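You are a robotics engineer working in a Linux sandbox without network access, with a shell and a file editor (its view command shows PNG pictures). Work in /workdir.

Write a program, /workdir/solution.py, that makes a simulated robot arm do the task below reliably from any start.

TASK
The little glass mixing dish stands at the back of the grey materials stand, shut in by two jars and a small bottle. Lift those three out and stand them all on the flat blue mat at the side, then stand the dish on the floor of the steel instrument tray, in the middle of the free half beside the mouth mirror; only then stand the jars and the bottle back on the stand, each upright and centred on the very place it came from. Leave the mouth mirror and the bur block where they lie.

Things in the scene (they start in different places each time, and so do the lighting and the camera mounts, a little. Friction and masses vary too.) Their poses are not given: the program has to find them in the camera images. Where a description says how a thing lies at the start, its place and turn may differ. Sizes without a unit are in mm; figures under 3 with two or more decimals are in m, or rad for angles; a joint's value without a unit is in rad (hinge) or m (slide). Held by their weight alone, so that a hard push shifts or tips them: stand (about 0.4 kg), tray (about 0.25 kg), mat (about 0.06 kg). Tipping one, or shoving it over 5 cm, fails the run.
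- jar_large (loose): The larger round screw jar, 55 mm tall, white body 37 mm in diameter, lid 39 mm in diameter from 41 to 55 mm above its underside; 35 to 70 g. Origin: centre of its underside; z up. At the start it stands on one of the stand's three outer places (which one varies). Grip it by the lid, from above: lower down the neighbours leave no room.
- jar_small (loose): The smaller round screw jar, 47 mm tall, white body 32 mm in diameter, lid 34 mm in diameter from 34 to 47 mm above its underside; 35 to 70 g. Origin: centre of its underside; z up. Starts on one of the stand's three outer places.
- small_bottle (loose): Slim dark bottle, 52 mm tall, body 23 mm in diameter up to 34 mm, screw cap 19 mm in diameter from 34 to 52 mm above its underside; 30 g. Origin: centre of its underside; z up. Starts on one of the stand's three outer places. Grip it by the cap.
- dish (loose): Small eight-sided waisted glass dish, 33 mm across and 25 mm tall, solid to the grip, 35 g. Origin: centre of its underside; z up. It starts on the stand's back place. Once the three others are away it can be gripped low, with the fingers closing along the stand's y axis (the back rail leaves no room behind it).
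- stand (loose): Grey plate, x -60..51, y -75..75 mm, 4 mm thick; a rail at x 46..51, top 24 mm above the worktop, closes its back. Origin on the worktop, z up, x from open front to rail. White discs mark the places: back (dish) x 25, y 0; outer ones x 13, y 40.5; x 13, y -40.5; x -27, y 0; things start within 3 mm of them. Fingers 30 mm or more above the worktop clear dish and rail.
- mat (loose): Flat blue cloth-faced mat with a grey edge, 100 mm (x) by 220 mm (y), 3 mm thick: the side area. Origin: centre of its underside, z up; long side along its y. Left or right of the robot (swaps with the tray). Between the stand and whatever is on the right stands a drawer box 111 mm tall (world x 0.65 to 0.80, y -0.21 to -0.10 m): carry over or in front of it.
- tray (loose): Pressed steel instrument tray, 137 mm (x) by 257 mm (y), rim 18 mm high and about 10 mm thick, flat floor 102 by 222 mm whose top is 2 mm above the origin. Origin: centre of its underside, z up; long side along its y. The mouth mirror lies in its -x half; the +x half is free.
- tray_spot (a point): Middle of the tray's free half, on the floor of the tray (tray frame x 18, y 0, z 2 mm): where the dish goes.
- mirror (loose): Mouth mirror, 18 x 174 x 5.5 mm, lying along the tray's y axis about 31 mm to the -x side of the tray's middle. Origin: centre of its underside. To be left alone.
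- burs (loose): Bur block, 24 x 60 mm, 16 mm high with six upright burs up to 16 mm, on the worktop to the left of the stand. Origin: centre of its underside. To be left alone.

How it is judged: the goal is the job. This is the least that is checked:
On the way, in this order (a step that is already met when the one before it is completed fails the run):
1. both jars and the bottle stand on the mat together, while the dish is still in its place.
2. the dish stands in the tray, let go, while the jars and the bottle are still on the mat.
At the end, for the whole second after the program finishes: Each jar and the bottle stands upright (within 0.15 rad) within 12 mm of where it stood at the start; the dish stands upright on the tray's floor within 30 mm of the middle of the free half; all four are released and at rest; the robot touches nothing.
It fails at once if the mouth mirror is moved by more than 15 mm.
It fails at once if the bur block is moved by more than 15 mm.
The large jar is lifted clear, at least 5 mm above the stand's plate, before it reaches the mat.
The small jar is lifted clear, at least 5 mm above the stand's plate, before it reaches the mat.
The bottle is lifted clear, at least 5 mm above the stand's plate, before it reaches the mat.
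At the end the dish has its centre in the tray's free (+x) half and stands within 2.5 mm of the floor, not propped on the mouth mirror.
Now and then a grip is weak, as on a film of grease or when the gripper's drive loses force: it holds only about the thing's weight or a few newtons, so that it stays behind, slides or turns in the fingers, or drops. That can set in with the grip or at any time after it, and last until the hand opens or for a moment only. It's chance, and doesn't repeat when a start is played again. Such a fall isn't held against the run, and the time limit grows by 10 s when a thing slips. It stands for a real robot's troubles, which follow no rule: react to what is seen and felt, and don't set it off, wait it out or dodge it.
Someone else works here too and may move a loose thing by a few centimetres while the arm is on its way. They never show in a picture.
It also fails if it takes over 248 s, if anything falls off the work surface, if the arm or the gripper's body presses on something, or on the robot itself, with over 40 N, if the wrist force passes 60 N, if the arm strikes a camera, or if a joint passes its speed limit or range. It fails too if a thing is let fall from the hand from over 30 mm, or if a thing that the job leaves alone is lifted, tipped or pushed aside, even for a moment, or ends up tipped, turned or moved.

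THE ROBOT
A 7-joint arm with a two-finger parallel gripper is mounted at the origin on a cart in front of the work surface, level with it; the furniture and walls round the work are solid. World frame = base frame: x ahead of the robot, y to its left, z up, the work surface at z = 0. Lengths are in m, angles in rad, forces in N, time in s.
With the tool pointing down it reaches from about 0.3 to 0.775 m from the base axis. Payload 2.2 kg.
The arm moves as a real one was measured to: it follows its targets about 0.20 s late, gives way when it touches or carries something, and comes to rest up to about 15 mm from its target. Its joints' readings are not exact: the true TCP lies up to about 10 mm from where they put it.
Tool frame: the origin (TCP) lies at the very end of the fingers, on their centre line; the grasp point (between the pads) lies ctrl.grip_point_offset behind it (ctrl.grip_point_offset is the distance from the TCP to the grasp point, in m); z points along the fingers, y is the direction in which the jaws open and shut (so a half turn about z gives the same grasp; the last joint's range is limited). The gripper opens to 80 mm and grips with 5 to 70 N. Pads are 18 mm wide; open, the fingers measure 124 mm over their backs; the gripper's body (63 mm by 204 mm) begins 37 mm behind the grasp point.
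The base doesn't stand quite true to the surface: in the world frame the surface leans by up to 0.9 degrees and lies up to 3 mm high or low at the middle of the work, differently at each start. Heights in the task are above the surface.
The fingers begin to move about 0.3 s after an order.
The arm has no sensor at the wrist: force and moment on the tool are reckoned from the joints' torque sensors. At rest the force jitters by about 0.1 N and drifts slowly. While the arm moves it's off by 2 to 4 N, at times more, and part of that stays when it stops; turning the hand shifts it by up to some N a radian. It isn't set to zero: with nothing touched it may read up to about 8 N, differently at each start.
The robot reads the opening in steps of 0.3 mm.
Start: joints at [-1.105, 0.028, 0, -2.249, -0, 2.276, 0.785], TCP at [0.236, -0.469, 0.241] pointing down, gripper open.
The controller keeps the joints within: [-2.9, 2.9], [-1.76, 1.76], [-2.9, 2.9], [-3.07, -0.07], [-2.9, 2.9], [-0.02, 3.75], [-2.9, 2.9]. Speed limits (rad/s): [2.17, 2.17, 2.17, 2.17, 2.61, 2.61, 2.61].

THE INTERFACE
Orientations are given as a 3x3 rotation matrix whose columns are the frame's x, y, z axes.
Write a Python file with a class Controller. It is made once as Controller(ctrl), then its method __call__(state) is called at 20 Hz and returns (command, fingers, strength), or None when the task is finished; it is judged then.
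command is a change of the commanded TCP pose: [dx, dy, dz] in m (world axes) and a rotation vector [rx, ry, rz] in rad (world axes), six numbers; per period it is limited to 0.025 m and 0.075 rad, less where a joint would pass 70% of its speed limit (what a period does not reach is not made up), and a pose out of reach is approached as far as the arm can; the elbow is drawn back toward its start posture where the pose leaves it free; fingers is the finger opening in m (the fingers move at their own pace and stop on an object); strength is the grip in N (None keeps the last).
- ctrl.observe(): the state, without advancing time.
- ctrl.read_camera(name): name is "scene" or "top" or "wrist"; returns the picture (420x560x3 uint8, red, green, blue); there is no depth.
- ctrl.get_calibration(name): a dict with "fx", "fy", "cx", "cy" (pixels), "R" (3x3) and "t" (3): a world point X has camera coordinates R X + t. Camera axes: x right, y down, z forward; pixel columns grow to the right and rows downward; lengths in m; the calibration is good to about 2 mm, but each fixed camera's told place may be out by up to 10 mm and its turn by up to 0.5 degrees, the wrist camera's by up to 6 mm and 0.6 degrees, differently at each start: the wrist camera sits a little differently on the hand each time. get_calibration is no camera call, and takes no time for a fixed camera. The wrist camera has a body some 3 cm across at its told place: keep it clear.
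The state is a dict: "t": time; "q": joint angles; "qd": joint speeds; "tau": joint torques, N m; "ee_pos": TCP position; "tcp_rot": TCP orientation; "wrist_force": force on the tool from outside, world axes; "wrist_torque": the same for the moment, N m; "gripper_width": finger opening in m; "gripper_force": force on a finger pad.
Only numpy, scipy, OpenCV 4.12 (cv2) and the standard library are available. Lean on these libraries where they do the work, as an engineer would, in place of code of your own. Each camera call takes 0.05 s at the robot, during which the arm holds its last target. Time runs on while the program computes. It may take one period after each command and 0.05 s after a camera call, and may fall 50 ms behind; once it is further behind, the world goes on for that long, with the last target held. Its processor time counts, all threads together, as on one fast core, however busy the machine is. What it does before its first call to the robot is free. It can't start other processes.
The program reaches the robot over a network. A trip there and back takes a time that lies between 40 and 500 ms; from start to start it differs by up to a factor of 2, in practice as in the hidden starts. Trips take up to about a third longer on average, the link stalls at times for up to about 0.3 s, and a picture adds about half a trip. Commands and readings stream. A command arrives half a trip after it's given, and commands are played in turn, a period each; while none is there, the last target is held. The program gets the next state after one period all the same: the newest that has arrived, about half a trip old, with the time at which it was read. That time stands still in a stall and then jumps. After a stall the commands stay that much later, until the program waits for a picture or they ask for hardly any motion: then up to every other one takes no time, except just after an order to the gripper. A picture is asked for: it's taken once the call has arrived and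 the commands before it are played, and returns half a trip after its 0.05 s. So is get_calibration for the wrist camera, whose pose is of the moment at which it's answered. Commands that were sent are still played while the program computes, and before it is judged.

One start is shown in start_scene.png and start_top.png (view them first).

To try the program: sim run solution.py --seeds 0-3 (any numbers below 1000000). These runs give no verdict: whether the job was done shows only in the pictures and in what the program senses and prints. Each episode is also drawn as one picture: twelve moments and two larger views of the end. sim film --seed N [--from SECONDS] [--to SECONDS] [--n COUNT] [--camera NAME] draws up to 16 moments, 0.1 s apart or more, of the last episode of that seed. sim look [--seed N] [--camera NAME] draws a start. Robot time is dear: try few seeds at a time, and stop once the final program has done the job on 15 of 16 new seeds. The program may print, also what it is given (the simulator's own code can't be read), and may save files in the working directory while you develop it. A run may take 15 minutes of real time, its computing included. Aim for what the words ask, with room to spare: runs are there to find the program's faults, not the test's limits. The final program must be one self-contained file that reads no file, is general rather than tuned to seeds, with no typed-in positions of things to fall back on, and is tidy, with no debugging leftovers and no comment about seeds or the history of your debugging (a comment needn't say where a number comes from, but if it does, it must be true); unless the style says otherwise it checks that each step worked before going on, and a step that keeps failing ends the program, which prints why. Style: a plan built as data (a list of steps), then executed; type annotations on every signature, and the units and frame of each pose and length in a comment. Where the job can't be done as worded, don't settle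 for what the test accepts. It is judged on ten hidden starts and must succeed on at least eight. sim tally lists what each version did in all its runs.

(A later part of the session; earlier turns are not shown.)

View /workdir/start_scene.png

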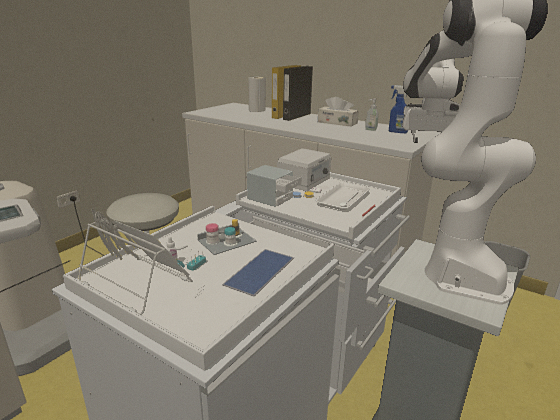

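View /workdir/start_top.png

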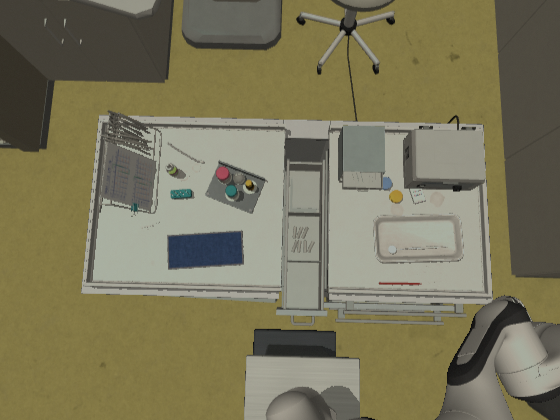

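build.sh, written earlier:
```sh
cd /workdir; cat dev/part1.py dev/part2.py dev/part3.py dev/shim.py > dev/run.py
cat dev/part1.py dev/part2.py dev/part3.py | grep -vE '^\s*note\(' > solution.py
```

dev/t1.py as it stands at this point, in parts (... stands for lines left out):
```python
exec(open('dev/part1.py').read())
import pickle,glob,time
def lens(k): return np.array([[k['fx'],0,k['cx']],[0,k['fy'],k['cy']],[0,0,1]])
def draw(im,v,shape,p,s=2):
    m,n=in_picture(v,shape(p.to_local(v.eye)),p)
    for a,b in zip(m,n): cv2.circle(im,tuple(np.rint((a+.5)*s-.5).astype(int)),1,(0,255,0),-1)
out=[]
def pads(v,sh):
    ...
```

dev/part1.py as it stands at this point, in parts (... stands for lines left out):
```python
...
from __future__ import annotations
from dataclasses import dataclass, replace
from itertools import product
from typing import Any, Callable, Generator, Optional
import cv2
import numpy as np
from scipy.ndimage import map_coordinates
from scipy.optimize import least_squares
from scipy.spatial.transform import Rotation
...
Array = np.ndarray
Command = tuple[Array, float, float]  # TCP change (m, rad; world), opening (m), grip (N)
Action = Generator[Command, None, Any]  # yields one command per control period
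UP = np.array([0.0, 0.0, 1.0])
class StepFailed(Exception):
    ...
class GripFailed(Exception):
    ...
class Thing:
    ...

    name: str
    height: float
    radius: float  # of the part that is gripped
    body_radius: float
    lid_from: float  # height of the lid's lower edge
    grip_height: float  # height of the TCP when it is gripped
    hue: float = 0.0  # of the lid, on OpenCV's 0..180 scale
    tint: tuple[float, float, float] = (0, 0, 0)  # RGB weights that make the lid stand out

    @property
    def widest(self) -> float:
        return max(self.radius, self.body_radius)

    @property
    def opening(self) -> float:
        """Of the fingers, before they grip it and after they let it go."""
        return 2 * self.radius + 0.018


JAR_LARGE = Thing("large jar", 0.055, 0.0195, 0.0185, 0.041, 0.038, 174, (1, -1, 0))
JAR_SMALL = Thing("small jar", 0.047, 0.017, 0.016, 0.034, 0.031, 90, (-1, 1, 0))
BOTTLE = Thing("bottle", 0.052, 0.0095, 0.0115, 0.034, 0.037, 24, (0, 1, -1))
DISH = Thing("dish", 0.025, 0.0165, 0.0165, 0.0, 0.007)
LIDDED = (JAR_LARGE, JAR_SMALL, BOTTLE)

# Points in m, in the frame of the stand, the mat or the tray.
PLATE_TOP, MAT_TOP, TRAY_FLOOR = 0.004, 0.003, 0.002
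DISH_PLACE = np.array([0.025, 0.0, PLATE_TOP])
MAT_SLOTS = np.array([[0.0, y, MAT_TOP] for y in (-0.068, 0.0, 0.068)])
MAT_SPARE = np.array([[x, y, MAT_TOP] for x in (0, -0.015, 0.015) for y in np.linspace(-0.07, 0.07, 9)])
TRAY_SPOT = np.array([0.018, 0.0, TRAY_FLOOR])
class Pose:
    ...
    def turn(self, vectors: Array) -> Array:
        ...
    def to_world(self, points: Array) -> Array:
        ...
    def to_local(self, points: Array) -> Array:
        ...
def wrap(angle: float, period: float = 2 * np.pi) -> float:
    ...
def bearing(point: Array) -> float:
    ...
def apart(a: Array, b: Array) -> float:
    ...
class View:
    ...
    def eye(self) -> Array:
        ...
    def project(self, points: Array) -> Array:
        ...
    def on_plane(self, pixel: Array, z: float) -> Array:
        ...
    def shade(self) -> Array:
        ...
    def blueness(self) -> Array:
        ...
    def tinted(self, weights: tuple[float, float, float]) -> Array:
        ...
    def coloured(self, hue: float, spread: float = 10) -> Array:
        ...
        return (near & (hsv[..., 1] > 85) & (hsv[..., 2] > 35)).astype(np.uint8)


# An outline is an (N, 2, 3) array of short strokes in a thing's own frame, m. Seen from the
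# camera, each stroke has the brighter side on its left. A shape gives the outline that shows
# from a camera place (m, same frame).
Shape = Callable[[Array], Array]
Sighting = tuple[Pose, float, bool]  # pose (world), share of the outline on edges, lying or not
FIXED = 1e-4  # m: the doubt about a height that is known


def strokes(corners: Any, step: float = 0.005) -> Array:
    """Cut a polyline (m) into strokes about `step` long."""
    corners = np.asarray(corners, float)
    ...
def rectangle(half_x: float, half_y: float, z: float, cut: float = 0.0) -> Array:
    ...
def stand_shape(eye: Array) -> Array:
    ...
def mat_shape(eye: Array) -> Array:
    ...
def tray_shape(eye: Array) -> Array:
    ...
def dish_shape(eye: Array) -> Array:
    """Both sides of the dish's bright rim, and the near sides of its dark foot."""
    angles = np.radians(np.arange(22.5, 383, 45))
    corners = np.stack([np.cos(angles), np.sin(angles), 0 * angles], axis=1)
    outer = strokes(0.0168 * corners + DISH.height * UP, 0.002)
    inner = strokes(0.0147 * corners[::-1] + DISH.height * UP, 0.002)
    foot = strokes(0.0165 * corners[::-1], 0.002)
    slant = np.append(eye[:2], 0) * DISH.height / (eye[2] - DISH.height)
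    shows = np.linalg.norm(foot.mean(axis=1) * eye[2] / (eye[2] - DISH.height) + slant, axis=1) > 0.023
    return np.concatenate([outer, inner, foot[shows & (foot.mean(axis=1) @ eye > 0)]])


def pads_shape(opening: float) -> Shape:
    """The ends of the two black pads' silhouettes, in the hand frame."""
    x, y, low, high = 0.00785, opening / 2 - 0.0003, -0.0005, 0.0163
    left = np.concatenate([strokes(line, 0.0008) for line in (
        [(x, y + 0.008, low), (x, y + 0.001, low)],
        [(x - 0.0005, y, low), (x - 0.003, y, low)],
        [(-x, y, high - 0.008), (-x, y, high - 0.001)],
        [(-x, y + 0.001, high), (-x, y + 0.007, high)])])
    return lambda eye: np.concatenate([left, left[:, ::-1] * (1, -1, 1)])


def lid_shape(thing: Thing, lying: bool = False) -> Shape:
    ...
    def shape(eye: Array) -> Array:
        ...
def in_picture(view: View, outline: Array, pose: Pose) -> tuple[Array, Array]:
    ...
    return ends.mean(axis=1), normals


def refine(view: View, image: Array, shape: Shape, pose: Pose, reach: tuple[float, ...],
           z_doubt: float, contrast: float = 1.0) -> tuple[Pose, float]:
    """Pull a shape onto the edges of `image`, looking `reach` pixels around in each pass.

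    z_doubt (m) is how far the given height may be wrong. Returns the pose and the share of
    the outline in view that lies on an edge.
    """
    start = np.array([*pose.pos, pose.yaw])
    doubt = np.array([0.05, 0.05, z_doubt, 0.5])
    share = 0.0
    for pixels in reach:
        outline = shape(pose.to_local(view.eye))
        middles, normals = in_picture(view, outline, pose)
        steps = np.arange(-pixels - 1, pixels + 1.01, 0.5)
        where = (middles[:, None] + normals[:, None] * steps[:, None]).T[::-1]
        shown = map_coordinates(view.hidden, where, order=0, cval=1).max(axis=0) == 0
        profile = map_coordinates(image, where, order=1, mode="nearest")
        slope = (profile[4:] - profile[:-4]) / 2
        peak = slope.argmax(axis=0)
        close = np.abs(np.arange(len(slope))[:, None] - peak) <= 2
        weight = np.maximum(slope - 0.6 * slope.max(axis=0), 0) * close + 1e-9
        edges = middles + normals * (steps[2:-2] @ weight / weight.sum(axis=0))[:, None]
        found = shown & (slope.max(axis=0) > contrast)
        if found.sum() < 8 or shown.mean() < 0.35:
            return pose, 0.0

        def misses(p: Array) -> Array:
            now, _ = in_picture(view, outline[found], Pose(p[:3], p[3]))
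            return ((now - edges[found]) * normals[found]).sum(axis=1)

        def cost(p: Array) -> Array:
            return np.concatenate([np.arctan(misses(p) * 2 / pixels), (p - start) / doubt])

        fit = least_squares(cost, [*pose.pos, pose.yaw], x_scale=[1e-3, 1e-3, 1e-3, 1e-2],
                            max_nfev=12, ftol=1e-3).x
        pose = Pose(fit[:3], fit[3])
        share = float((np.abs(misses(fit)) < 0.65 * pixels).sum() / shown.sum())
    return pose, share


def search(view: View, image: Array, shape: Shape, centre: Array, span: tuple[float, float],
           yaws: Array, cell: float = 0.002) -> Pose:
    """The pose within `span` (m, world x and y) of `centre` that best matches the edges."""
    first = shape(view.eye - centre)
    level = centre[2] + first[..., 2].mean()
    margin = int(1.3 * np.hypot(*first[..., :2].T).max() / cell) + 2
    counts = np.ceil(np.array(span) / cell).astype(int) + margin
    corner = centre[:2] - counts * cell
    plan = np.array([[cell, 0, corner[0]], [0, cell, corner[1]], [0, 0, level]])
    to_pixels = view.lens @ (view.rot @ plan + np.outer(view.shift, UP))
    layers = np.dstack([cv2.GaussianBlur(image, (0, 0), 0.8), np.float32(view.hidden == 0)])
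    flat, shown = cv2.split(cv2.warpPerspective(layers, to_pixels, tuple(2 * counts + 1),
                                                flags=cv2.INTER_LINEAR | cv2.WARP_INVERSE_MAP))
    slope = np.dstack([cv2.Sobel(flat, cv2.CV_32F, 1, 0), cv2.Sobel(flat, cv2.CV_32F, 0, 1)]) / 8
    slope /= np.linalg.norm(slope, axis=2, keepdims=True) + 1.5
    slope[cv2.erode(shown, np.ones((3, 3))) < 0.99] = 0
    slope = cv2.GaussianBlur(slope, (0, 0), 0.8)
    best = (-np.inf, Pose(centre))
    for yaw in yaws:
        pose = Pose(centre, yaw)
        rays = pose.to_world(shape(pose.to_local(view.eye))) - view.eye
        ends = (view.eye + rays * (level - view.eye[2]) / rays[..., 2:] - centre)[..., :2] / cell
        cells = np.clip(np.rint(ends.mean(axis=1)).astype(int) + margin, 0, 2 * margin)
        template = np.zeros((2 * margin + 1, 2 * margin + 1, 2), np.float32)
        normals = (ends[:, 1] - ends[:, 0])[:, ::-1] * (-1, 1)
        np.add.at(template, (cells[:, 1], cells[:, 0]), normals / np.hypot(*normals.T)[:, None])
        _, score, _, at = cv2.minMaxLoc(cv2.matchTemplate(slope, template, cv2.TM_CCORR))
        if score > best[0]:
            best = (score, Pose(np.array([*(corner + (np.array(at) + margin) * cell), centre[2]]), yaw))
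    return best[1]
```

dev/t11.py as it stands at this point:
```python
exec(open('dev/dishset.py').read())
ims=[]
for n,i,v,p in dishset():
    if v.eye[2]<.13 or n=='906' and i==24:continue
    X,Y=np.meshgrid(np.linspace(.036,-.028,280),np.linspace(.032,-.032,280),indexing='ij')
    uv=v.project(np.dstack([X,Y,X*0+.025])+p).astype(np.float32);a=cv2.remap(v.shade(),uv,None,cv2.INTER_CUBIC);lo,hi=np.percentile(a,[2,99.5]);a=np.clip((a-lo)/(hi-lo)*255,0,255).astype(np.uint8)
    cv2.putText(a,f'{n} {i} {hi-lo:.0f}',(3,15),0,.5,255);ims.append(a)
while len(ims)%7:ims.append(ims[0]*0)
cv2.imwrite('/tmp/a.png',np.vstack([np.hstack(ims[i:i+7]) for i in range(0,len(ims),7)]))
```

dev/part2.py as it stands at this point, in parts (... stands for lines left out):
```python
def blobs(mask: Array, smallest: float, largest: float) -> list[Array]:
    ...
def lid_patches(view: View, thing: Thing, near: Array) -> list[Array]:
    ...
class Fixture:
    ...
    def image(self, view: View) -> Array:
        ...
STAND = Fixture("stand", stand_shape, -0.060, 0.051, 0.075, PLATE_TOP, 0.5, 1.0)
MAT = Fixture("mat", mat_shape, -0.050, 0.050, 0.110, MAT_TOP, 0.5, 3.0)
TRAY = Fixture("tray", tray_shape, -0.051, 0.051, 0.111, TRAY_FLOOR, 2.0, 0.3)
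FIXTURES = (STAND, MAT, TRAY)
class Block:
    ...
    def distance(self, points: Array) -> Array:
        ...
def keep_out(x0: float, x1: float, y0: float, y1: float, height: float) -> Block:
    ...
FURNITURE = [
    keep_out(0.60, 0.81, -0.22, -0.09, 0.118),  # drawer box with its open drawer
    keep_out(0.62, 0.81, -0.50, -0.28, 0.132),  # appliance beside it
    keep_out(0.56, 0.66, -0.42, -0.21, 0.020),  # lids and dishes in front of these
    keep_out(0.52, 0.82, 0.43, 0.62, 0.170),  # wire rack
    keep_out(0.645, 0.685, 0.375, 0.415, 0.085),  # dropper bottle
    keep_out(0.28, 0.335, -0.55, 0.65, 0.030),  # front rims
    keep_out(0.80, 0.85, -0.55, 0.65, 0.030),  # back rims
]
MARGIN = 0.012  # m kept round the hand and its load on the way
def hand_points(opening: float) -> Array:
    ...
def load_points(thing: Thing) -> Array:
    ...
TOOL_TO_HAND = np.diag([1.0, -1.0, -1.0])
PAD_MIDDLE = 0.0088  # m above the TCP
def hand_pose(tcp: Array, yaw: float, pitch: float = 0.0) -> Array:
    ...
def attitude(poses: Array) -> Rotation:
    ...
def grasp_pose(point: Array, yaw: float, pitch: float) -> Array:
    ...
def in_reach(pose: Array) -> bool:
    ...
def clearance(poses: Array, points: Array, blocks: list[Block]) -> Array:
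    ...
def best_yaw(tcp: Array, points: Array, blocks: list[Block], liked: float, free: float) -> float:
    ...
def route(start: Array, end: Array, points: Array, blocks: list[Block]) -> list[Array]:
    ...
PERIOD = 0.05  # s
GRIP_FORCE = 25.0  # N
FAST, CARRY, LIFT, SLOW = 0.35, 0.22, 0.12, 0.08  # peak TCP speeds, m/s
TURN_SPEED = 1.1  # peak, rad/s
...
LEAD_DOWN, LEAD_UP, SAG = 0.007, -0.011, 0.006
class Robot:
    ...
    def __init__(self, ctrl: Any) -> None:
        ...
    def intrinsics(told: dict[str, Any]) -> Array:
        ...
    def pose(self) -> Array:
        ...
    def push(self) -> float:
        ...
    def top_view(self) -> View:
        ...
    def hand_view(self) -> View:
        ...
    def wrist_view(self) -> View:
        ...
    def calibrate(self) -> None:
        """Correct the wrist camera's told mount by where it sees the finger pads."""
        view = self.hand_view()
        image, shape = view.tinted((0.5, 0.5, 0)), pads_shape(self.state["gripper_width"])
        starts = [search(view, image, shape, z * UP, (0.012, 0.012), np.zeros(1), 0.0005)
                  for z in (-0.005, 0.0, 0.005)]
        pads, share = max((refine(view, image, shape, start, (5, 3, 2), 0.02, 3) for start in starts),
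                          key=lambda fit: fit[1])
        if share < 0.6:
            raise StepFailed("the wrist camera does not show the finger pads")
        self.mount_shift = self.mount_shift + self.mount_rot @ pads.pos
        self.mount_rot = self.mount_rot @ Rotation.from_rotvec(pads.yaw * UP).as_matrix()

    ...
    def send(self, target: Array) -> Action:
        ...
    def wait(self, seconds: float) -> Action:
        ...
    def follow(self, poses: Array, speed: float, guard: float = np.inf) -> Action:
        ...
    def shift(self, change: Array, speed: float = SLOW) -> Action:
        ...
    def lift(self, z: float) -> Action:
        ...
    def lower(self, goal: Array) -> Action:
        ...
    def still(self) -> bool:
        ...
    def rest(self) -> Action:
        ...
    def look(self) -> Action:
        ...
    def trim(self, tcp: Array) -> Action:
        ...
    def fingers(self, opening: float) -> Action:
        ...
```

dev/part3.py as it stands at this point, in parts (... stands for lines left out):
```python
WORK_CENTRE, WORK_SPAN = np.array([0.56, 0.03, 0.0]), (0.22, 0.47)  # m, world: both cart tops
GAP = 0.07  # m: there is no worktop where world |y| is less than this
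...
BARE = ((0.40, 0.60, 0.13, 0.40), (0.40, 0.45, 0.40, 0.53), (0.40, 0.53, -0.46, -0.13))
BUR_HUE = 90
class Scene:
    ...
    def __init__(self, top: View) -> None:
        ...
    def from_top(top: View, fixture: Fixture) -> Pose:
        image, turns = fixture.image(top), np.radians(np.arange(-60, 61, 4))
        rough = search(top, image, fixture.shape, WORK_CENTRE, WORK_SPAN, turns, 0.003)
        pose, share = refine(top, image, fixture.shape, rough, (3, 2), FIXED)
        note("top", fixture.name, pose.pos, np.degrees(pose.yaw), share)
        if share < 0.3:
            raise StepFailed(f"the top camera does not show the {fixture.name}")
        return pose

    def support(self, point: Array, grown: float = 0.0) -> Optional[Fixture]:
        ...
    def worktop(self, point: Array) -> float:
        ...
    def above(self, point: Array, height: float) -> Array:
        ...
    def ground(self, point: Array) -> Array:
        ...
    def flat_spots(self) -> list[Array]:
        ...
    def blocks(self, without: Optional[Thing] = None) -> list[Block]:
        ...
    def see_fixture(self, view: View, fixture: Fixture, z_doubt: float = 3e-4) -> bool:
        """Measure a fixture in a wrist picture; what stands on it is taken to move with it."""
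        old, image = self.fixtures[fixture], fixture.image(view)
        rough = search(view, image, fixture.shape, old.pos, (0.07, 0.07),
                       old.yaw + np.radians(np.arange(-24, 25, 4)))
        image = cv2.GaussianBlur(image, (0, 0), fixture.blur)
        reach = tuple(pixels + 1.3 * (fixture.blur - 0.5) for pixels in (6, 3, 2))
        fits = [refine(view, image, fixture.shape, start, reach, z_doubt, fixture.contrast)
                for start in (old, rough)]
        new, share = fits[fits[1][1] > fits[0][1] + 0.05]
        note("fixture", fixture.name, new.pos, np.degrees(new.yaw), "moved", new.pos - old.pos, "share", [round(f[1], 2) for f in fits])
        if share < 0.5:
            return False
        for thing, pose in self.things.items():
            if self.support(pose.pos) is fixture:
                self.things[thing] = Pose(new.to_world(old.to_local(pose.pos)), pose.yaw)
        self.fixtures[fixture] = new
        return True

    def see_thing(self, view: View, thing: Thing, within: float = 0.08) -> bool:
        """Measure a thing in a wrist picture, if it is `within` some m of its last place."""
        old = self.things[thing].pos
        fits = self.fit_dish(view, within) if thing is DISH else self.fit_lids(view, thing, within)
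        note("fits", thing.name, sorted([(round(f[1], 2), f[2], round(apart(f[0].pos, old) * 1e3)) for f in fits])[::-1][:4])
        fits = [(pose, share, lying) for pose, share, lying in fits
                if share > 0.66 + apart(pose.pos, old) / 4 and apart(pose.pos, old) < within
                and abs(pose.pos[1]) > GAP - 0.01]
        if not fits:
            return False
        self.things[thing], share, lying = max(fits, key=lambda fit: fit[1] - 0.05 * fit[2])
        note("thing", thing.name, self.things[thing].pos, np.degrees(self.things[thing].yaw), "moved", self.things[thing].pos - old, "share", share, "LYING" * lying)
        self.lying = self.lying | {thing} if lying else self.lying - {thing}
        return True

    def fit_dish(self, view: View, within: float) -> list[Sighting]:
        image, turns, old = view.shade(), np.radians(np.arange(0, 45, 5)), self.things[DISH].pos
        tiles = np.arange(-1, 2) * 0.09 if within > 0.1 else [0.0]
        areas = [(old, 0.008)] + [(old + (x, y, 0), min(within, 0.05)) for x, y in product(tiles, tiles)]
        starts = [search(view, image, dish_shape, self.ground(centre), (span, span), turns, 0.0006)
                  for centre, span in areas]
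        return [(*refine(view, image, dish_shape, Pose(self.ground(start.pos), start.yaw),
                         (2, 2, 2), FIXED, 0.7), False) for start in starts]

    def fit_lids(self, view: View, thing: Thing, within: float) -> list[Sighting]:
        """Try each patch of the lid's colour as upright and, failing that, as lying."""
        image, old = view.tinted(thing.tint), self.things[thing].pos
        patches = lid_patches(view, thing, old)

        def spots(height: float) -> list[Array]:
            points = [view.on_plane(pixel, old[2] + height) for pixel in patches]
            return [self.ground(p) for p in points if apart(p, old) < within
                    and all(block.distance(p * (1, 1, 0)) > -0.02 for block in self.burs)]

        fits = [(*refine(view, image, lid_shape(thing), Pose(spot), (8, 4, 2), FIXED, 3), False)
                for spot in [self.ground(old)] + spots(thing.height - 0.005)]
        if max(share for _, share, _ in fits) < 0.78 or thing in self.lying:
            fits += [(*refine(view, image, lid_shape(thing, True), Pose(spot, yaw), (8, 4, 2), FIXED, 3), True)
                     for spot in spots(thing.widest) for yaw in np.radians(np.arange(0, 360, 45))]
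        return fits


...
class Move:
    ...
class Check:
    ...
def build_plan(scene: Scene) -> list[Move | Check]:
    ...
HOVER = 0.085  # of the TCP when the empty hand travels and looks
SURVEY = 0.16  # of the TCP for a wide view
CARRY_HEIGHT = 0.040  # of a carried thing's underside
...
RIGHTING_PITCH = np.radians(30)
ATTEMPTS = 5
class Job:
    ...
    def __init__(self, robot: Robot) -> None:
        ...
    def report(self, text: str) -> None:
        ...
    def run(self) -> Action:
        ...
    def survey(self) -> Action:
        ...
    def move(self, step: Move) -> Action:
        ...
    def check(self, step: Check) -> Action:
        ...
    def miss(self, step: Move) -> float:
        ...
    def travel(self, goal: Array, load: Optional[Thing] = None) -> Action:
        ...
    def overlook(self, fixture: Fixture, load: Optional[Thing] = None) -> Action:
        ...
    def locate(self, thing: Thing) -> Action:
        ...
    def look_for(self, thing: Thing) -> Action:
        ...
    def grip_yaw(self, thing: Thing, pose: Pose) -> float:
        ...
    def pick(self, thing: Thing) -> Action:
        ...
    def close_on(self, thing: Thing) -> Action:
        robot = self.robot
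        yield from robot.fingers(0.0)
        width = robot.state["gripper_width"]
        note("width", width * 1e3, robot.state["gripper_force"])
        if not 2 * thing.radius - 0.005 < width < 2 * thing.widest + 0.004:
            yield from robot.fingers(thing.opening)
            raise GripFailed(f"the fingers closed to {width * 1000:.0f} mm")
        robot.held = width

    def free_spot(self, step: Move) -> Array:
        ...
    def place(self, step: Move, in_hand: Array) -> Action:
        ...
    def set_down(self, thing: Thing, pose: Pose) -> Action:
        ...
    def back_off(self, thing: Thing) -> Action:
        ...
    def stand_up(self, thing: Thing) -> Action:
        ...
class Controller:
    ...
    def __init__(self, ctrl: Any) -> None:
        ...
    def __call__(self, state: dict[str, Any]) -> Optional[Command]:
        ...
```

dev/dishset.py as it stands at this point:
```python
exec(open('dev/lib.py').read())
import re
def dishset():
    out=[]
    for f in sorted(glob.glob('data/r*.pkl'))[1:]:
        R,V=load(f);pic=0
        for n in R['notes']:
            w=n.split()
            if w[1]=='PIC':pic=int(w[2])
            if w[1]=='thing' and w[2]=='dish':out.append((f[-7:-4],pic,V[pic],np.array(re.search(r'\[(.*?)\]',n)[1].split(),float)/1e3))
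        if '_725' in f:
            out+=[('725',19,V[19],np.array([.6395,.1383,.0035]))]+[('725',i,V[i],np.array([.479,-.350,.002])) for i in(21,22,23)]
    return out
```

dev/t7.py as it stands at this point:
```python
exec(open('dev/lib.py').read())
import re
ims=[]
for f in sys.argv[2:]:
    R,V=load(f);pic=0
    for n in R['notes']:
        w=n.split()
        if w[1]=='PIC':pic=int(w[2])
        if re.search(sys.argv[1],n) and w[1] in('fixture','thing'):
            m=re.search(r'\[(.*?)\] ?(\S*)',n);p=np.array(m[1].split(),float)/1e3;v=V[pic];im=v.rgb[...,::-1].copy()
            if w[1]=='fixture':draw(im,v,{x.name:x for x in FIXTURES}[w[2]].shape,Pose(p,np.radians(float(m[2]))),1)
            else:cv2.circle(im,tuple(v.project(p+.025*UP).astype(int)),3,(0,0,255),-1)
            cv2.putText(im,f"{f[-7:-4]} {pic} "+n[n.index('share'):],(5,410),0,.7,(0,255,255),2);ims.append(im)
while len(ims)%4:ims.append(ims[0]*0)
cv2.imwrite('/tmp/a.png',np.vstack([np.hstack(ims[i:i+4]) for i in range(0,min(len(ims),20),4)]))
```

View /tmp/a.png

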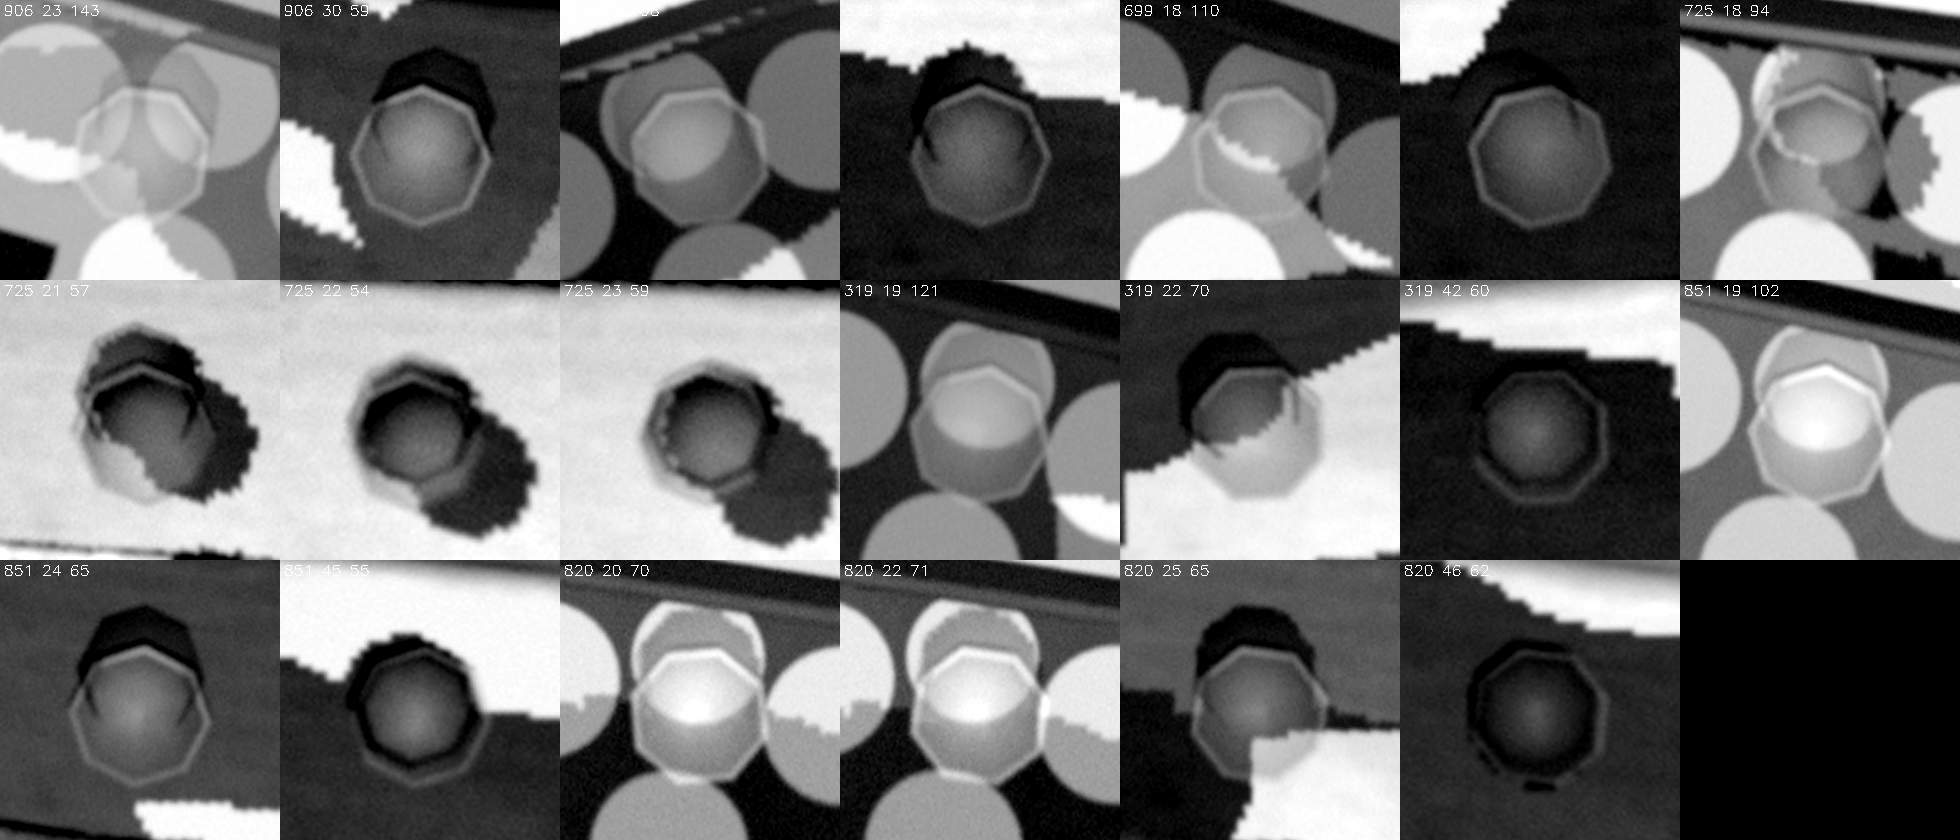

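```bash
cd /workdir; python3 - <<'E'
s=open('dev/part1.py').read()
s=s.replace('''"""Both sides of the dish's bright rim, and the near sides of its dark foot."""''','''"""The outer and the inner edge of the dish's bright rim, then the near sides of its dark foot."""''')
s=s.replace("outer = strokes(0.0168 * corners + DISH.height * UP, 0.002)","outer = strokes(0.0168 * corners + DISH.height * UP, 0.0021)")
s=s.replace('''def pads_shape''','''DISH_OUTER = 48  # strokes of the outer edge, which is dark instead against a lit background


def lit_dish_shape(eye: Array) -> Array:
    outline = dish_shape(eye)
    return np.concatenate([outline[:DISH_OUTER, ::-1], outline[DISH_OUTER:]])


def pads_shape''')
s=s.replace("z_doubt: float, contrast: float = 1.0) ->","z_doubt: float, contrast: float = 1.0, two_faced: int = 0) ->")
s=s.replace('''    z_doubt (m) is how far the given height may be wrong. Returns the pose and the share of
    the outline in view that lies on an edge.''','''    z_doubt (m) is how far the given height may be wrong; the first `two_faced` strokes may be
    bright on either side. Returns the pose and the share of the outline in view that lies on
    an edge.''')
s=s.replace("        peak = slope.argmax","        slope[:, :two_faced] = np.abs(slope[:, :two_faced])\n        peak = slope.argmax")
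open('dev/part1.py','w').write(s)
E
cat > dev/t12.py <<'E'
exec(open('dev/dishset.py').read())
print(len(strokes(0.0168*np.stack([np.cos(np.radians(np.arange(22.5,383,45))),np.sin(np.radians(np.arange(22.5,383,45))),np.zeros(9)],1),.0021)))
turns=np.radians(np.arange(0,45,5))
for n,i,v,p in dishset():
    g=v.shade();o=[]
    S=[search(v,g,sh,p,(sp,sp),turns,.0006) for sh in(dish_shape,lit_dish_shape) for sp in(.008,.05)]
    D=[search(v,g,sh,p+(x,y,0),(.014,.014),turns,.0006) for sh in(dish_shape,lit_dish_shape) for x,y in product((-.05,-.025,0,.025),(-.05,-.025,0,.025,.05)) if x or y]
    for reach,con in(((2,2,2),.7),((2,1.5,1.5),.5),((2,1.5,1),.5),((2,1.5,1),.8)):
        F=[refine(v,g,dish_shape,s,reach,FIXED,con,48) for s in S];b=max(F,key=lambda f:f[1]);G=[refine(v,g,dish_shape,s,reach,FIXED,con,48) for s in D]
        o.append(f"{b[1]:.2f} ({apart(b[0].pos,p)*1e3:4.1f},{sum(apart(f[0].pos,p)<.003 for f in F[1::2])}) vs {max([f[1] for f in G if apart(f[0].pos,p)>.005]):.2f}")
    print(n,i,round(v.eye[2],2),' | '.join(o))
E
python3 dev/t12.py
```

```text
48
906 23 0.18 0.85 ( 0.0,1) vs 0.48 | 0.86 ( 0.0,1) vs 0.55 | 0.83 ( 0.0,1) vs 0.47 | 0.82 ( 0.0,1) vs 0.39
906 24 0.18 0.90 ( 0.0,1) vs 0.48 | 0.89 ( 0.0,1) vs 0.57 | 0.82 ( 0.1,1) vs 0.49 | 0.83 ( 0.1,1) vs 0.42
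906 25 0.12 0.76 ( 0.0,1) vs 0.51 | 0.76 ( 0.0,1) vs 0.53 | 0.72 ( 0.0,1) vs 0.49 | 0.72 ( 0.0,1) vs 0.44
906 26 0.11 0.76 ( 0.1,1) vs 0.61 | 0.70 ( 0.1,1) vs 0.59 | 0.67 ( 0.1,1) vs 0.59 | 0.68 ( 0.1,1) vs 0.47
906 27 0.11 0.90 ( 0.0,1) vs 0.48 | 0.81 ( 0.0,1) vs 0.60 | 0.74 ( 0.1,1) vs 0.52 | 0.74 ( 0.1,1) vs 0.39
906 28 0.11 0.78 ( 0.1,1) vs 0.60 | 0.71 ( 0.1,1) vs 0.48 | 0.69 ( 0.1,1) vs 0.46 | 0.70 ( 0.1,1) vs 0.44
906 30 0.18 0.95 ( 0.1,1) vs 0.58 | 0.90 ( 0.1,1) vs 0.63 | 0.84 ( 0.1,1) vs 0.58 | 0.84 ( 0.1,1) vs 0.49
318 17 0.18 0.80 ( 0.1,1) vs 0.55 | 0.78 ( 0.1,1) vs 0.56 | 0.74 ( 0.2,1) vs 0.49 | 0.73 ( 0.2,1) vs 0.46
318 18 0.1 0.78 ( 0.0,1) vs 0.53 | 0.73 ( 0.0,1) vs 0.55 | 0.65 ( 0.0,1) vs 0.48 | 0.64 ( 0.0,1) vs 0.40
318 19 0.1 0.74 ( 0.0,1) vs 0.56 | 0.68 ( 0.0,1) vs 0.57 | 0.65 ( 0.0,1) vs 0.53 | 0.63 ( 0.0,1) vs 0.45
318 21 0.18 0.83 ( 0.1,1) vs 0.48 | 0.79 ( 0.0,1) vs 0.53 | 0.70 ( 0.0,1) vs 0.49 | 0.70 ( 0.0,1) vs 0.45
699 18 0.18 0.73 ( 0.0,1) vs 0.57 | 0.70 ( 0.0,1) vs 0.56 | 0.67 ( 0.0,1) vs 0.51 | 0.64 ( 0.0,1) vs 0.45
699 19 0.11 0.67 ( 0.0,1) vs 0.51 | 0.63 ( 0.1,1) vs 0.53 | 0.57 ( 0.1,1) vs 0.47 | 0.54 ( 0.1,1) vs 0.44
699 21 0.17 0.93 ( 0.1,1) vs 0.56 | 0.93 ( 0.1,1) vs 0.57 | 0.93 ( 0.1,1) vs 0.51 | 0.91 ( 0.1,1) vs 0.37
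725 18 0.18 0.68 ( 0.1,0) vs 0.57 | 0.64 ( 0.0,0) vs 0.53 | 0.62 ( 0.0,0) vs 0.48 | 0.61 ( 0.0,0) vs 0.46
725 19 0.1 0.55 ( 0.9,1) vs 0.52 | 0.48 ( 0.9,1) vs 0.61 | 0.45 ( 1.0,1) vs 0.55 | 0.42 ( 1.0,1) vs 0.49
725 21 0.18 0.60 ( 1.0,1) vs 0.52 | 0.57 ( 1.1,1) vs 0.51 | 0.56 ( 1.0,1) vs 0.46 | 0.56 ( 0.8,1) vs 0.42
725 22 0.25 0.50 ( 3.0,1) vs 0.57 | 0.53 ( 2.6,2) vs 0.56 | 0.54 ( 2.6,2) vs 0.53 | 0.51 ( 2.6,2) vs 0.50
725 23 0.25 0.69 ( 4.1,0) vs 0.56 | 0.60 ( 4.2,0) vs 0.57 | 0.56 ( 4.2,0) vs 0.57 | 0.57 ( 2.2,0) vs 0.52
319 19 0.18 0.80 ( 0.0,1) vs 0.61 | 0.77 ( 0.1,1) vs 0.54 | 0.68 ( 0.1,1) vs 0.52 | 0.68 ( 0.1,1) vs 0.49
319 20 0.11 0.86 ( 0.1,1) vs 0.48 | 0.79 ( 0.1,1) vs 0.60 | 0.68 ( 0.1,1) vs 0.51 | 0.68 ( 0.1,1) vs 0.46
319 22 0.18 0.72 ( 0.2,2) vs 0.51 | 0.68 ( 0.3,2) vs 0.52 | 0.75 ( 0.3,2) vs 0.50 | 0.72 ( 0.2,2) vs 0.46
319 42 0.25 0.88 ( 0.1,1) vs 0.50 | 0.88 ( 0.0,1) vs 0.55 | 0.84 ( 0.0,1) vs 0.50 | 0.83 ( 0.0,1) vs 0.38
851 19 0.18 0.87 ( 0.0,1) vs 0.56 | 0.88 ( 0.0,1) vs 0.55 | 0.83 ( 0.0,1) vs 0.55 | 0.82 ( 0.0,1) vs 0.49
851 20 0.1 0.79 ( 0.1,1) vs 0.51 | 0.69 ( 0.1,1) vs 0.54 | 0.60 ( 0.1,1) vs 0.49 | 0.61 ( 0.1,1) vs 0.42
851 24 0.18 0.98 ( 0.0,1) vs 0.52 | 0.97 ( 0.0,1) vs 0.52 | 0.92 ( 0.1,1) vs 0.49 | 0.90 ( 0.1,1) vs 0.42
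851 45 0.25 0.74 ( 0.1,1) vs 0.43 | 0.74 ( 0.1,1) vs 0.48 | 0.69 ( 0.1,1) vs 0.47 | 0.69 ( 0.1,1) vs 0.36
820 20 0.18 0.87 ( 0.0,1) vs 0.57 | 0.81 ( 0.0,1) vs 0.58 | 0.71 ( 0.1,1) vs 0.53 | 0.71 ( 0.1,1) vs 0.48
820 21 0.1 0.77 ( 0.1,1) vs 0.54 | 0.72 ( 0.2,1) vs 0.55 | 0.62 ( 0.2,1) vs 0.49 | 0.60 ( 0.2,1) vs 0.48
820 22 0.18 0.87 ( 0.0,1) vs 0.55 | 0.82 ( 0.0,1) vs 0.55 | 0.74 ( 0.1,1) vs 0.50 | 0.71 ( 0.1,1) vs 0.46
820 23 0.1 0.82 ( 0.1,1) vs 0.60 | 0.72 ( 0.2,1) vs 0.60 | 0.64 ( 0.3,1) vs 0.52 | 0.64 ( 0.2,1) vs 0.47
820 25 0.17 0.82 ( 0.1,1) vs 0.53 | 0.81 ( 0.1,1) vs 0.64 | 0.73 ( 0.1,1) vs 0.59 | 0.72 ( 0.1,1) vs 0.44
820 46 0.25 0.72 ( 0.3,2) vs 0.47 | 0.74 ( 0.2,2) vs 0.52 | 0.74 ( 0.0,2) vs 0.49 | 0.74 ( 0.0,2) vs 0.34
```

```bash
cd /workdir; cat > dev/t13.py <<'E'
exec(open('dev/dishset.py').read())
turns=np.radians(np.arange(0,45,5))
def agree(v,G,pose,c,k):
    ol=dish_shape(pose.to_local(v.eye));m,n=in_picture(v,ol,pose)
    st=np.array([-.7,0,.7]);W=(m[:,None]+n[:,None]*st[:,None]).T[::-1]
    sh=map_coordinates(v.hidden,W,order=0,cval=1).max(0)==0
    g=np.stack([map_coordinates(x,W,order=1) for x in G],-1);mag=np.linalg.norm(g,axis=-1)+1e-6
    cs=(g*n).sum(-1)/mag;cs[:,:48]=abs(cs[:,:48])
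    s=(np.maximum(cs,0)**k*mag**2/(mag**2+c*c)).max(0)
    return s[sh].sum()/max(sh.sum(),.7*len(sh))
P=[(sg,c,k) for sg in(.7,1.1) for c in(.5,1) for k in(8,30)];print(P);A=[]
for n,i,v,p in dishset():
    if v.eye[2]<.13 and n!='725':continue
    g=v.shade();o=[]
    S=[search(v,g,sh,p,(sp,sp),turns,.0006) for sh in(dish_shape,lit_dish_shape) for sp in(.008,.05)]
    D=[search(v,g,sh,p+(x,y,0),(.014,.014),turns,.0006) for sh in(dish_shape,lit_dish_shape) for x,y in product((-.05,-.025,0,.025),(-.05,-.025,0,.025,.05)) if x or y]
    F=S+[refine(v,g,dish_shape,s,(2,2),FIXED,.7,48)[0] for s in S];G=D+[refine(v,g,dish_shape,s,(2,2),FIXED,.7,48)[0] for s in D]
    for sg,c,k in P:
        b=cv2.GaussianBlur(g,(0,0),sg);GG=[cv2.Scharr(b,cv2.CV_32F,1,0)/32,cv2.Scharr(b,cv2.CV_32F,0,1)/32]
        a=max((agree(v,GG,f,c,k),apart(f.pos,p),j) for j,f in enumerate(F));d=max(agree(v,GG,f,c,k) for f in G if apart(f.pos,p)>.005)
        o.append(f"{a[0]:.2f}({a[1]*1e3:.0f},{a[2]})/{d:.2f}")
    print(n,i,round(v.eye[2],2),' '.join(o))
E
python3 dev/t13.py
```

```text
[(0.7, 0.5, 8), (0.7, 0.5, 30), (0.7, 1, 8), (0.7, 1, 30), (1.1, 0.5, 8), (1.1, 0.5, 30), (1.1, 1, 8), (1.1, 1, 30)]
906 23 0.18 0.68(0,5)/0.35 0.55(0,5)/0.23 0.63(0,5)/0.32 0.51(0,5)/0.21 0.61(0,5)/0.35 0.47(0,5)/0.22 0.55(0,5)/0.32 0.43(0,5)/0.20
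906 24 0.18 0.72(0,4)/0.41 0.60(0,4)/0.33 0.68(0,5)/0.38 0.57(0,4)/0.31 0.67(0,5)/0.39 0.54(0,5)/0.31 0.61(0,5)/0.36 0.50(0,5)/0.28
906 30 0.18 0.87(0,5)/0.36 0.77(0,1)/0.26 0.81(0,5)/0.34 0.71(0,1)/0.24 0.83(0,1)/0.36 0.71(0,1)/0.26 0.74(0,5)/0.33 0.63(0,1)/0.23
318 17 0.18 0.68(0,5)/0.44 0.55(0,5)/0.32 0.62(0,5)/0.42 0.51(0,5)/0.30 0.58(0,4)/0.43 0.47(0,4)/0.31 0.53(0,4)/0.41 0.43(0,4)/0.29
318 21 0.18 0.78(0,5)/0.38 0.66(0,5)/0.27 0.72(0,5)/0.33 0.61(0,5)/0.23 0.73(0,5)/0.37 0.61(0,5)/0.27 0.66(0,5)/0.32 0.55(0,5)/0.23
699 18 0.18 0.61(0,4)/0.41 0.50(0,4)/0.30 0.55(0,4)/0.38 0.45(0,4)/0.28 0.55(0,5)/0.38 0.44(0,5)/0.28 0.48(0,5)/0.36 0.39(0,5)/0.26
699 21 0.17 0.80(0,5)/0.36 0.70(0,5)/0.27 0.71(0,5)/0.29 0.63(0,5)/0.22 0.74(0,5)/0.35 0.64(0,5)/0.25 0.64(0,5)/0.29 0.56(0,5)/0.22
725 18 0.18 0.58(0,0)/0.40 0.47(0,0)/0.24 0.55(0,0)/0.37 0.44(0,0)/0.21 0.54(0,0)/0.39 0.42(0,4)/0.24 0.50(0,0)/0.36 0.39(0,4)/0.21
725 19 0.1 0.54(1,4)/0.47 0.46(1,4)/0.36 0.49(1,5)/0.44 0.42(1,5)/0.34 0.52(1,4)/0.46 0.45(1,4)/0.36 0.47(1,4)/0.43 0.41(1,4)/0.34
725 21 0.18 0.71(1,5)/0.51 0.58(1,5)/0.38 0.66(1,5)/0.46 0.54(1,5)/0.35 0.68(1,5)/0.52 0.56(1,5)/0.39 0.62(1,5)/0.47 0.51(1,5)/0.36
725 22 0.25 0.66(4,3)/0.53 0.52(3,5)/0.36 0.63(4,3)/0.50 0.49(3,7)/0.35 0.65(3,7)/0.54 0.50(4,3)/0.36 0.61(3,7)/0.51 0.47(3,7)/0.35
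725 23 0.25 0.78(4,3)/0.58 0.64(4,3)/0.40 0.73(4,3)/0.56 0.59(4,3)/0.38 0.76(4,3)/0.59 0.61(4,3)/0.41 0.70(4,3)/0.57 0.57(4,3)/0.39
319 19 0.18 0.69(0,5)/0.41 0.57(0,5)/0.30 0.63(0,5)/0.39 0.52(0,5)/0.29 0.60(0,4)/0.39 0.47(0,4)/0.29 0.53(0,4)/0.37 0.43(0,4)/0.27
319 22 0.18 0.79(0,7)/0.40 0.71(0,7)/0.31 0.74(0,7)/0.33 0.65(0,7)/0.25 0.77(0,7)/0.40 0.68(0,7)/0.30 0.70(0,7)/0.31 0.62(0,7)/0.24
319 42 0.25 0.74(0,5)/0.32 0.63(0,5)/0.22 0.64(0,5)/0.27 0.56(0,5)/0.19 0.67(0,5)/0.31 0.57(0,5)/0.22 0.56(0,5)/0.26 0.48(0,5)/0.18
851 19 0.18 0.76(0,5)/0.47 0.65(0,5)/0.34 0.71(0,5)/0.43 0.61(0,5)/0.32 0.69(0,5)/0.41 0.58(0,5)/0.29 0.63(0,5)/0.38 0.53(0,5)/0.27
851 24 0.18 0.87(0,5)/0.47 0.78(0,5)/0.38 0.81(0,5)/0.39 0.72(0,5)/0.32 0.83(0,5)/0.47 0.73(0,5)/0.38 0.74(0,5)/0.38 0.65(0,5)/0.32
851 45 0.25 0.80(3,3)/0.33 0.67(0,5)/0.24 0.75(3,3)/0.27 0.61(3,3)/0.19 0.78(3,3)/0.32 0.64(3,3)/0.21 0.72(3,3)/0.27 0.59(3,3)/0.17
820 20 0.18 0.77(0,1)/0.43 0.65(0,5)/0.32 0.72(0,1)/0.40 0.62(0,5)/0.29 0.68(0,5)/0.40 0.56(0,5)/0.31 0.62(0,5)/0.38 0.52(0,5)/0.29
820 22 0.18 0.74(0,4)/0.42 0.63(0,4)/0.32 0.69(0,4)/0.38 0.59(0,4)/0.29 0.67(0,4)/0.40 0.56(0,4)/0.32 0.61(0,4)/0.38 0.51(0,4)/0.29
820 25 0.17 0.78(0,5)/0.46 0.67(0,5)/0.34 0.72(0,5)/0.38 0.62(0,5)/0.29 0.73(0,5)/0.47 0.62(0,5)/0.35 0.66(0,5)/0.40 0.55(0,5)/0.30
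820 46 0.25 0.71(0,5)/0.29 0.58(0,5)/0.24 0.62(0,5)/0.26 0.51(0,5)/0.22 0.63(0,5)/0.27 0.50(0,5)/0.23 0.52(3,3)/0.25 0.41(0,5)/0.21
```

```bash
cd /workdir; python3 - <<'E'
s=open('dev/part1.py').read()
s=s.replace('''           yaws: Array, cell: float = 0.002) -> Pose:
    """The pose within `span` (m, world x and y) of `centre` that best matches the edges."""''','''           yaws: Array, cell: float = 0.002, count: int = 1) -> list[Pose]:
    """The `count` poses within `span` (m, world x and y) of `centre` that best match the edges."""''')
s=s.replace("    best = (-np.inf, Pose(centre))\n","    scores = []\n")
a=s.index("        _, score, _, at")
s=s[:a]+'''        scores.append(cv2.matchTemplate(slope, template, cv2.TM_CCORR))
    best, turn = np.max(scores, axis=0), np.argmax(scores, axis=0)
    peaks = np.argwhere(best == cv2.dilate(best, np.ones((9, 9))))
    peaks = peaks[np.argsort(-best[tuple(peaks.T)])[:count]]
    return [Pose(np.array([*(corner + (peak[::-1] + margin) * cell), centre[2]]), yaws[turn[tuple(peak)]])
            for peak in peaks]


def dish_match(view: View, slopes: Array, pose: Pose) -> float:
    """0..1: how well the picture's edges, however faint, run along the dish's outline."""
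    middles, normals = in_picture(view, dish_shape(pose.to_local(view.eye)), pose)
    where = (middles[:, None] + normals[:, None] * np.array([[-0.7], [0], [0.7]])).T[::-1]
    shown = map_coordinates(view.hidden, where, order=0, cval=1).max(axis=0) == 0
    slope = np.stack([map_coordinates(layer, where, order=1) for layer in slopes], axis=-1)
    size = np.linalg.norm(slope, axis=-1) + 1e-6
    cosine = (slope * normals).sum(axis=-1) / size
    cosine[:, :DISH_OUTER] = np.abs(cosine[:, :DISH_OUTER])
    match = (np.maximum(cosine, 0) ** 30 * size ** 2 / (size ** 2 + 0.25)).max(axis=0)
    return float(match[shown].sum() / max(shown.sum(), 0.7 * len(shown)))
'''
s=s.replace("    hue: float = 0.0","    least_match: float  # 0..1: how well its outline must match for a sighting to count\n    hue: float = 0.0").replace("0.038, 174","0.038, 0.66, 174").replace("0.031, 90","0.031, 0.66, 90").replace("0.037, 24","0.037, 0.66, 24").replace("0.0, 0.007)","0.0, 0.007, 0.36)")
s=s.replace("# pose (world), share of the outline on edges, lying or not","# pose (world), match (0..1), whether it lies")
open('dev/part1.py','w').write(s)
s=open('dev/part2.py').read()
s=s.replace("np.zeros(1), 0.0005)","np.zeros(1), 0.0005)[0]")
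open('dev/part2.py','w').write(s)
s=open('dev/part3.py').read()
s=s.replace('''        rough = search(top, image, fixture.shape, WORK_CENTRE, WORK_SPAN, turns, 0.003)''','''        rough = search(top, image, fixture.shape, WORK_CENTRE, WORK_SPAN, turns, 0.003)[0]''')
s=s.replace("old.yaw + np.radians(np.arange(-24, 25, 4)))","old.yaw + np.radians(np.arange(-24, 25, 4)), count=3)")
s=s.replace("for start in (old, rough)]\n        new, share = fits[fits[1][1] > fits[0][1] + 0.05]","for start in [old] + rough]\n        new, share = max(fits, key=lambda fit: fit[1] + 0.03 * (fit is fits[0]))")
s=s.replace("share > 0.66 + apart(pose.pos, old) / 4 and","share > thing.least_match + min(3 * apart(pose.pos, old), 0.06) and")
a=s.index("    def fit_dish");b=s.index("    def fit_lids")
s=s[:a]+'''    def fit_dish(self, view: View, within: float) -> list[Sighting]:
        image, old = view.shade(), self.things[DISH]
        slopes = np.array(np.gradient(cv2.GaussianBlur(image, (0, 0), 0.7)))[::-1]
        span, turns = (0.7 * within, 0.7 * within), np.radians(np.arange(0, 45, 5))
        starts = search(view, image, dish_shape, old.pos, (0.005, 0.005), turns, 0.0006)
        for shape in (dish_shape, lit_dish_shape):
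            starts += search(view, image, shape, old.pos, span, turns, 0.0007, round(75 * within))
        fits = []
        for start in starts:
            rim = view.project(start.pos + DISH.height * UP)
            spot = self.ground(view.on_plane(rim, self.ground(start.pos)[2] + DISH.height))
            pose, _ = refine(view, image, dish_shape, Pose(spot, start.yaw), (2, 2), FIXED, 0.7, DISH_OUTER)
            fits += [(p, dish_match(view, slopes, p), False) for p in (pose, Pose(spot, start.yaw))]
        return fits

'''+s[b:]
s=s.replace('''        robot.held = width
''','''        if robot.state["gripper_force"] < 0.3 * GRIP_FORCE:
            yield from robot.fingers(thing.opening)
            raise GripFailed("the grip is weak")
        robot.held = width
''')
open('dev/part3.py','w').write(s)
E
cat > dev/t14.py <<'E'
exec(open('dev/dishset.py').read())
for f in sorted(glob.glob('data/r*.pkl'))[1:]:
    R,V=load(f);sc=Scene(V[0]);pic=0;D=[d for d in dishset() if d[0]==f[-7:-4]];far=[]
    for n in R['notes']:
        w=n.split()
        if w[1]=='PIC':pic=int(w[2])
        if w[1]=='fixture':
            m=re.search(r'\[(.*?)\] ?(\S*)',n);sc.fixtures[{x.name:x for x in FIXTURES}[w[2]]]=Pose(np.array(m[1].split(),float)/1e3,np.radians(float(m[2])))
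    for n,i,v,p in D:
        sc.things[DISH]=Pose(sc.ground(p+(.02,-.02,0)));t=time.process_time();b=max(sc.fit_dish(v,.08),key=lambda f:f[1]);print(n,i,round(b[1],2),round(apart(b[0].pos,p)*1e3,1),round(time.process_time()-t,2),end=' | ')
    for i,v in enumerate(V[1:],1):
        if v.eye[2]>.2:
            sc.things[DISH]=Pose(sc.ground(v.on_plane((280,170),0)));t=time.process_time();F=sc.fit_dish(v,.25);F=[x for x in F if min(apart(x[0].pos,d[3]) for d in D)>.015];b=max(F,key=lambda f:f[1])
            far.append((round(b[1],2),np.round(b[0].pos[:2],2).tolist(),round(time.process_time()-t,1)))
    print('\n   decoys',sorted(far)[::-1][:3])
E
python3 dev/t14.py
cat > dev/inject.py <<'E'

# ---- dev fault injection: let go in mid-carry, unknown to the job
_Rec=Controller
class Controller(_Rec):
    n=0;since=None;until=-1;k=0
    def __call__(s,st):
        c=super().__call__(st);s.k+=1
        if c is None:return c
        if s.robot.held is None:s.since=None
        elif s.since is None:s.since=s.k;s.n+=1
        if s.since is not None and s.n in DROPS and s.k-s.since==round(DROPS[s.n]/0.05):s.until=s.k+4;s.w=s.robot.held+0.002;print('inject',s.n,np.round(s.robot.sent[:3],3))
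        return (c[0],s.w,c[2]) if s.k<=s.until else c
E
sh dev/build.sh; (cat dev/run.py; echo "DROPS={1:2.0,3:1.7,5:2.4,7:1.7}"; cat dev/inject.py) > dev/drop.py;  time sim run dev/drop.py --seeds 11-12
```

```text
906 23 0.56 0.1 0.24 | 906 24 0.61 0.0 0.24 | 906 25 0.66 0.0 0.24 | 906 26 0.48 1.3 0.25 | 906 27 0.73 0.0 0.23 | 906 28 0.65 0.0 0.23 | 906 30 0.78 0.4 0.23 | 
   decoys [(0.38, [0.5, 0.16], 0.9), (0.35, [0.42, 0.22], 0.9), (0.34, [0.53, 0.05], 0.9)]
318 17 0.55 0.1 0.24 | 318 18 0.29 1.4 0.24 | 318 19 0.37 1.0 0.25 | 318 21 0.67 0.1 0.24 | 
   decoys [(0.38, [0.68, 0.39], 0.9), (0.31, [0.41, 0.38], 0.9), (0.28, [0.41, 0.4], 0.9)]
699 18 0.51 0.0 0.24 | 699 19 0.28 1.9 0.23 | 699 21 0.72 0.1 0.25 | 
   decoys [(0.36, [0.43, 0.33], 0.9), (0.35, [0.6, 0.16], 0.9), (0.34, [0.49, 0.31], 0.9)]
725 18 0.46 0.1 0.26 | 725 19 0.32 29.9 0.25 | 725 21 0.54 1.8 0.24 | 725 22 0.51 3.2 0.23 | 725 23 0.64 4.1 0.24 | 
   decoys [(0.49, [0.68, 0.4], 0.9), (0.44, [0.5, -0.36], 0.9), (0.4, [0.47, -0.37], 0.9)]
319 19 0.58 0.1 0.24 | 319 20 0.4 1.1 0.24 | 319 22 0.73 0.4 0.23 | 319 42 0.65 0.1 0.23 | 
   decoys [(0.41, [0.68, 0.18], 0.9), (0.4, [0.48, 0.32], 0.9), (0.36, [0.65, 0.09], 0.9)]
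851 19 0.65 0.3 0.24 | 851 20 0.32 30.2 0.23 | 851 24 0.78 0.1 0.24 | 851 45 0.67 0.1 0.22 | 
   decoys [(0.46, [0.68, 0.4], 0.9), (0.37, [0.59, -0.06], 0.9), (0.36, [0.43, 0.23], 0.9)]
820 20 0.64 0.4 0.26 | 820 21 0.34 29.7 0.24 | 820 22 0.65 0.5 0.26 | 820 23 0.38 0.9 0.23 | 820 25 0.68 0.6 0.22 | 820 46 0.59 0.3 0.24 | 
   decoys [(0.4, [0.69, 0.38], 0.9), (0.34, [0.42, 0.24], 0.9), (0.33, [0.47, 0.17], 0.9)]
seed 11: ran (169.71 s, 12.78 s of it while the program computed)
  peaks (forces smoothed over 0.04 s; joint_speed as a share of its limit): {'wrist_N': 10.46, 'joint_speed': 0.71}
  printed:
    inject 1 [0.48  0.279 0.079]
     21.1 s  bottle: it slipped out of the fingers
     31.3 s  laying the bottle where it can be stood up
     48.9 s  standing the bottle up
    inject 3 [0.418 0.331 0.104]
     56.8 s  bottle: it slipped out of the fingers
     63.5 s  standing the bottle up
     87.5 s  the bottle stands on the mat, 5.3 mm from its spot
    inject 5 [0.436 0.271 0.077]
     98.3 s  large jar: it slipped out of the fingers
    102.0 s  the large jar stands on the mat, 9.3 mm from its spot
    117.6 s  the small jar stands on the mat, 1.1 mm from its spot
    inject 7 [0.575 0.055 0.053]
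    129.8 s  dish: it slipped out of the fingers
    134.9 s  looking for the dish
    167.2 s  gave up: the dish is nowhere on the worktop
    saved data/r2157250_725
seed 12: stopped at 40.95 s: the force at the wrist passed 60 N (40.95 s, 1.97 s of it while the program computed)
  peaks (forces smoothed over 0.04 s; joint_speed as a share of its limit): {'wrist_N': 74.43, 'joint_speed': 0.45}
  printed:
    inject 1 [0.458 0.286 0.08 ]
     19.9 s  bottle: it slipped out of the fingers
     22.9 s  looking for the bottle
     31.2 s  laying the bottle where it can be stood up
seed 11 drawn, picture: /workdir/pics/film_13_11.png
seed 12 drawn, picture: /workdir/pics/film_13_12.png
2 run

real	2m20.235s
user	0m0.026s
sys	0m0.004s
```

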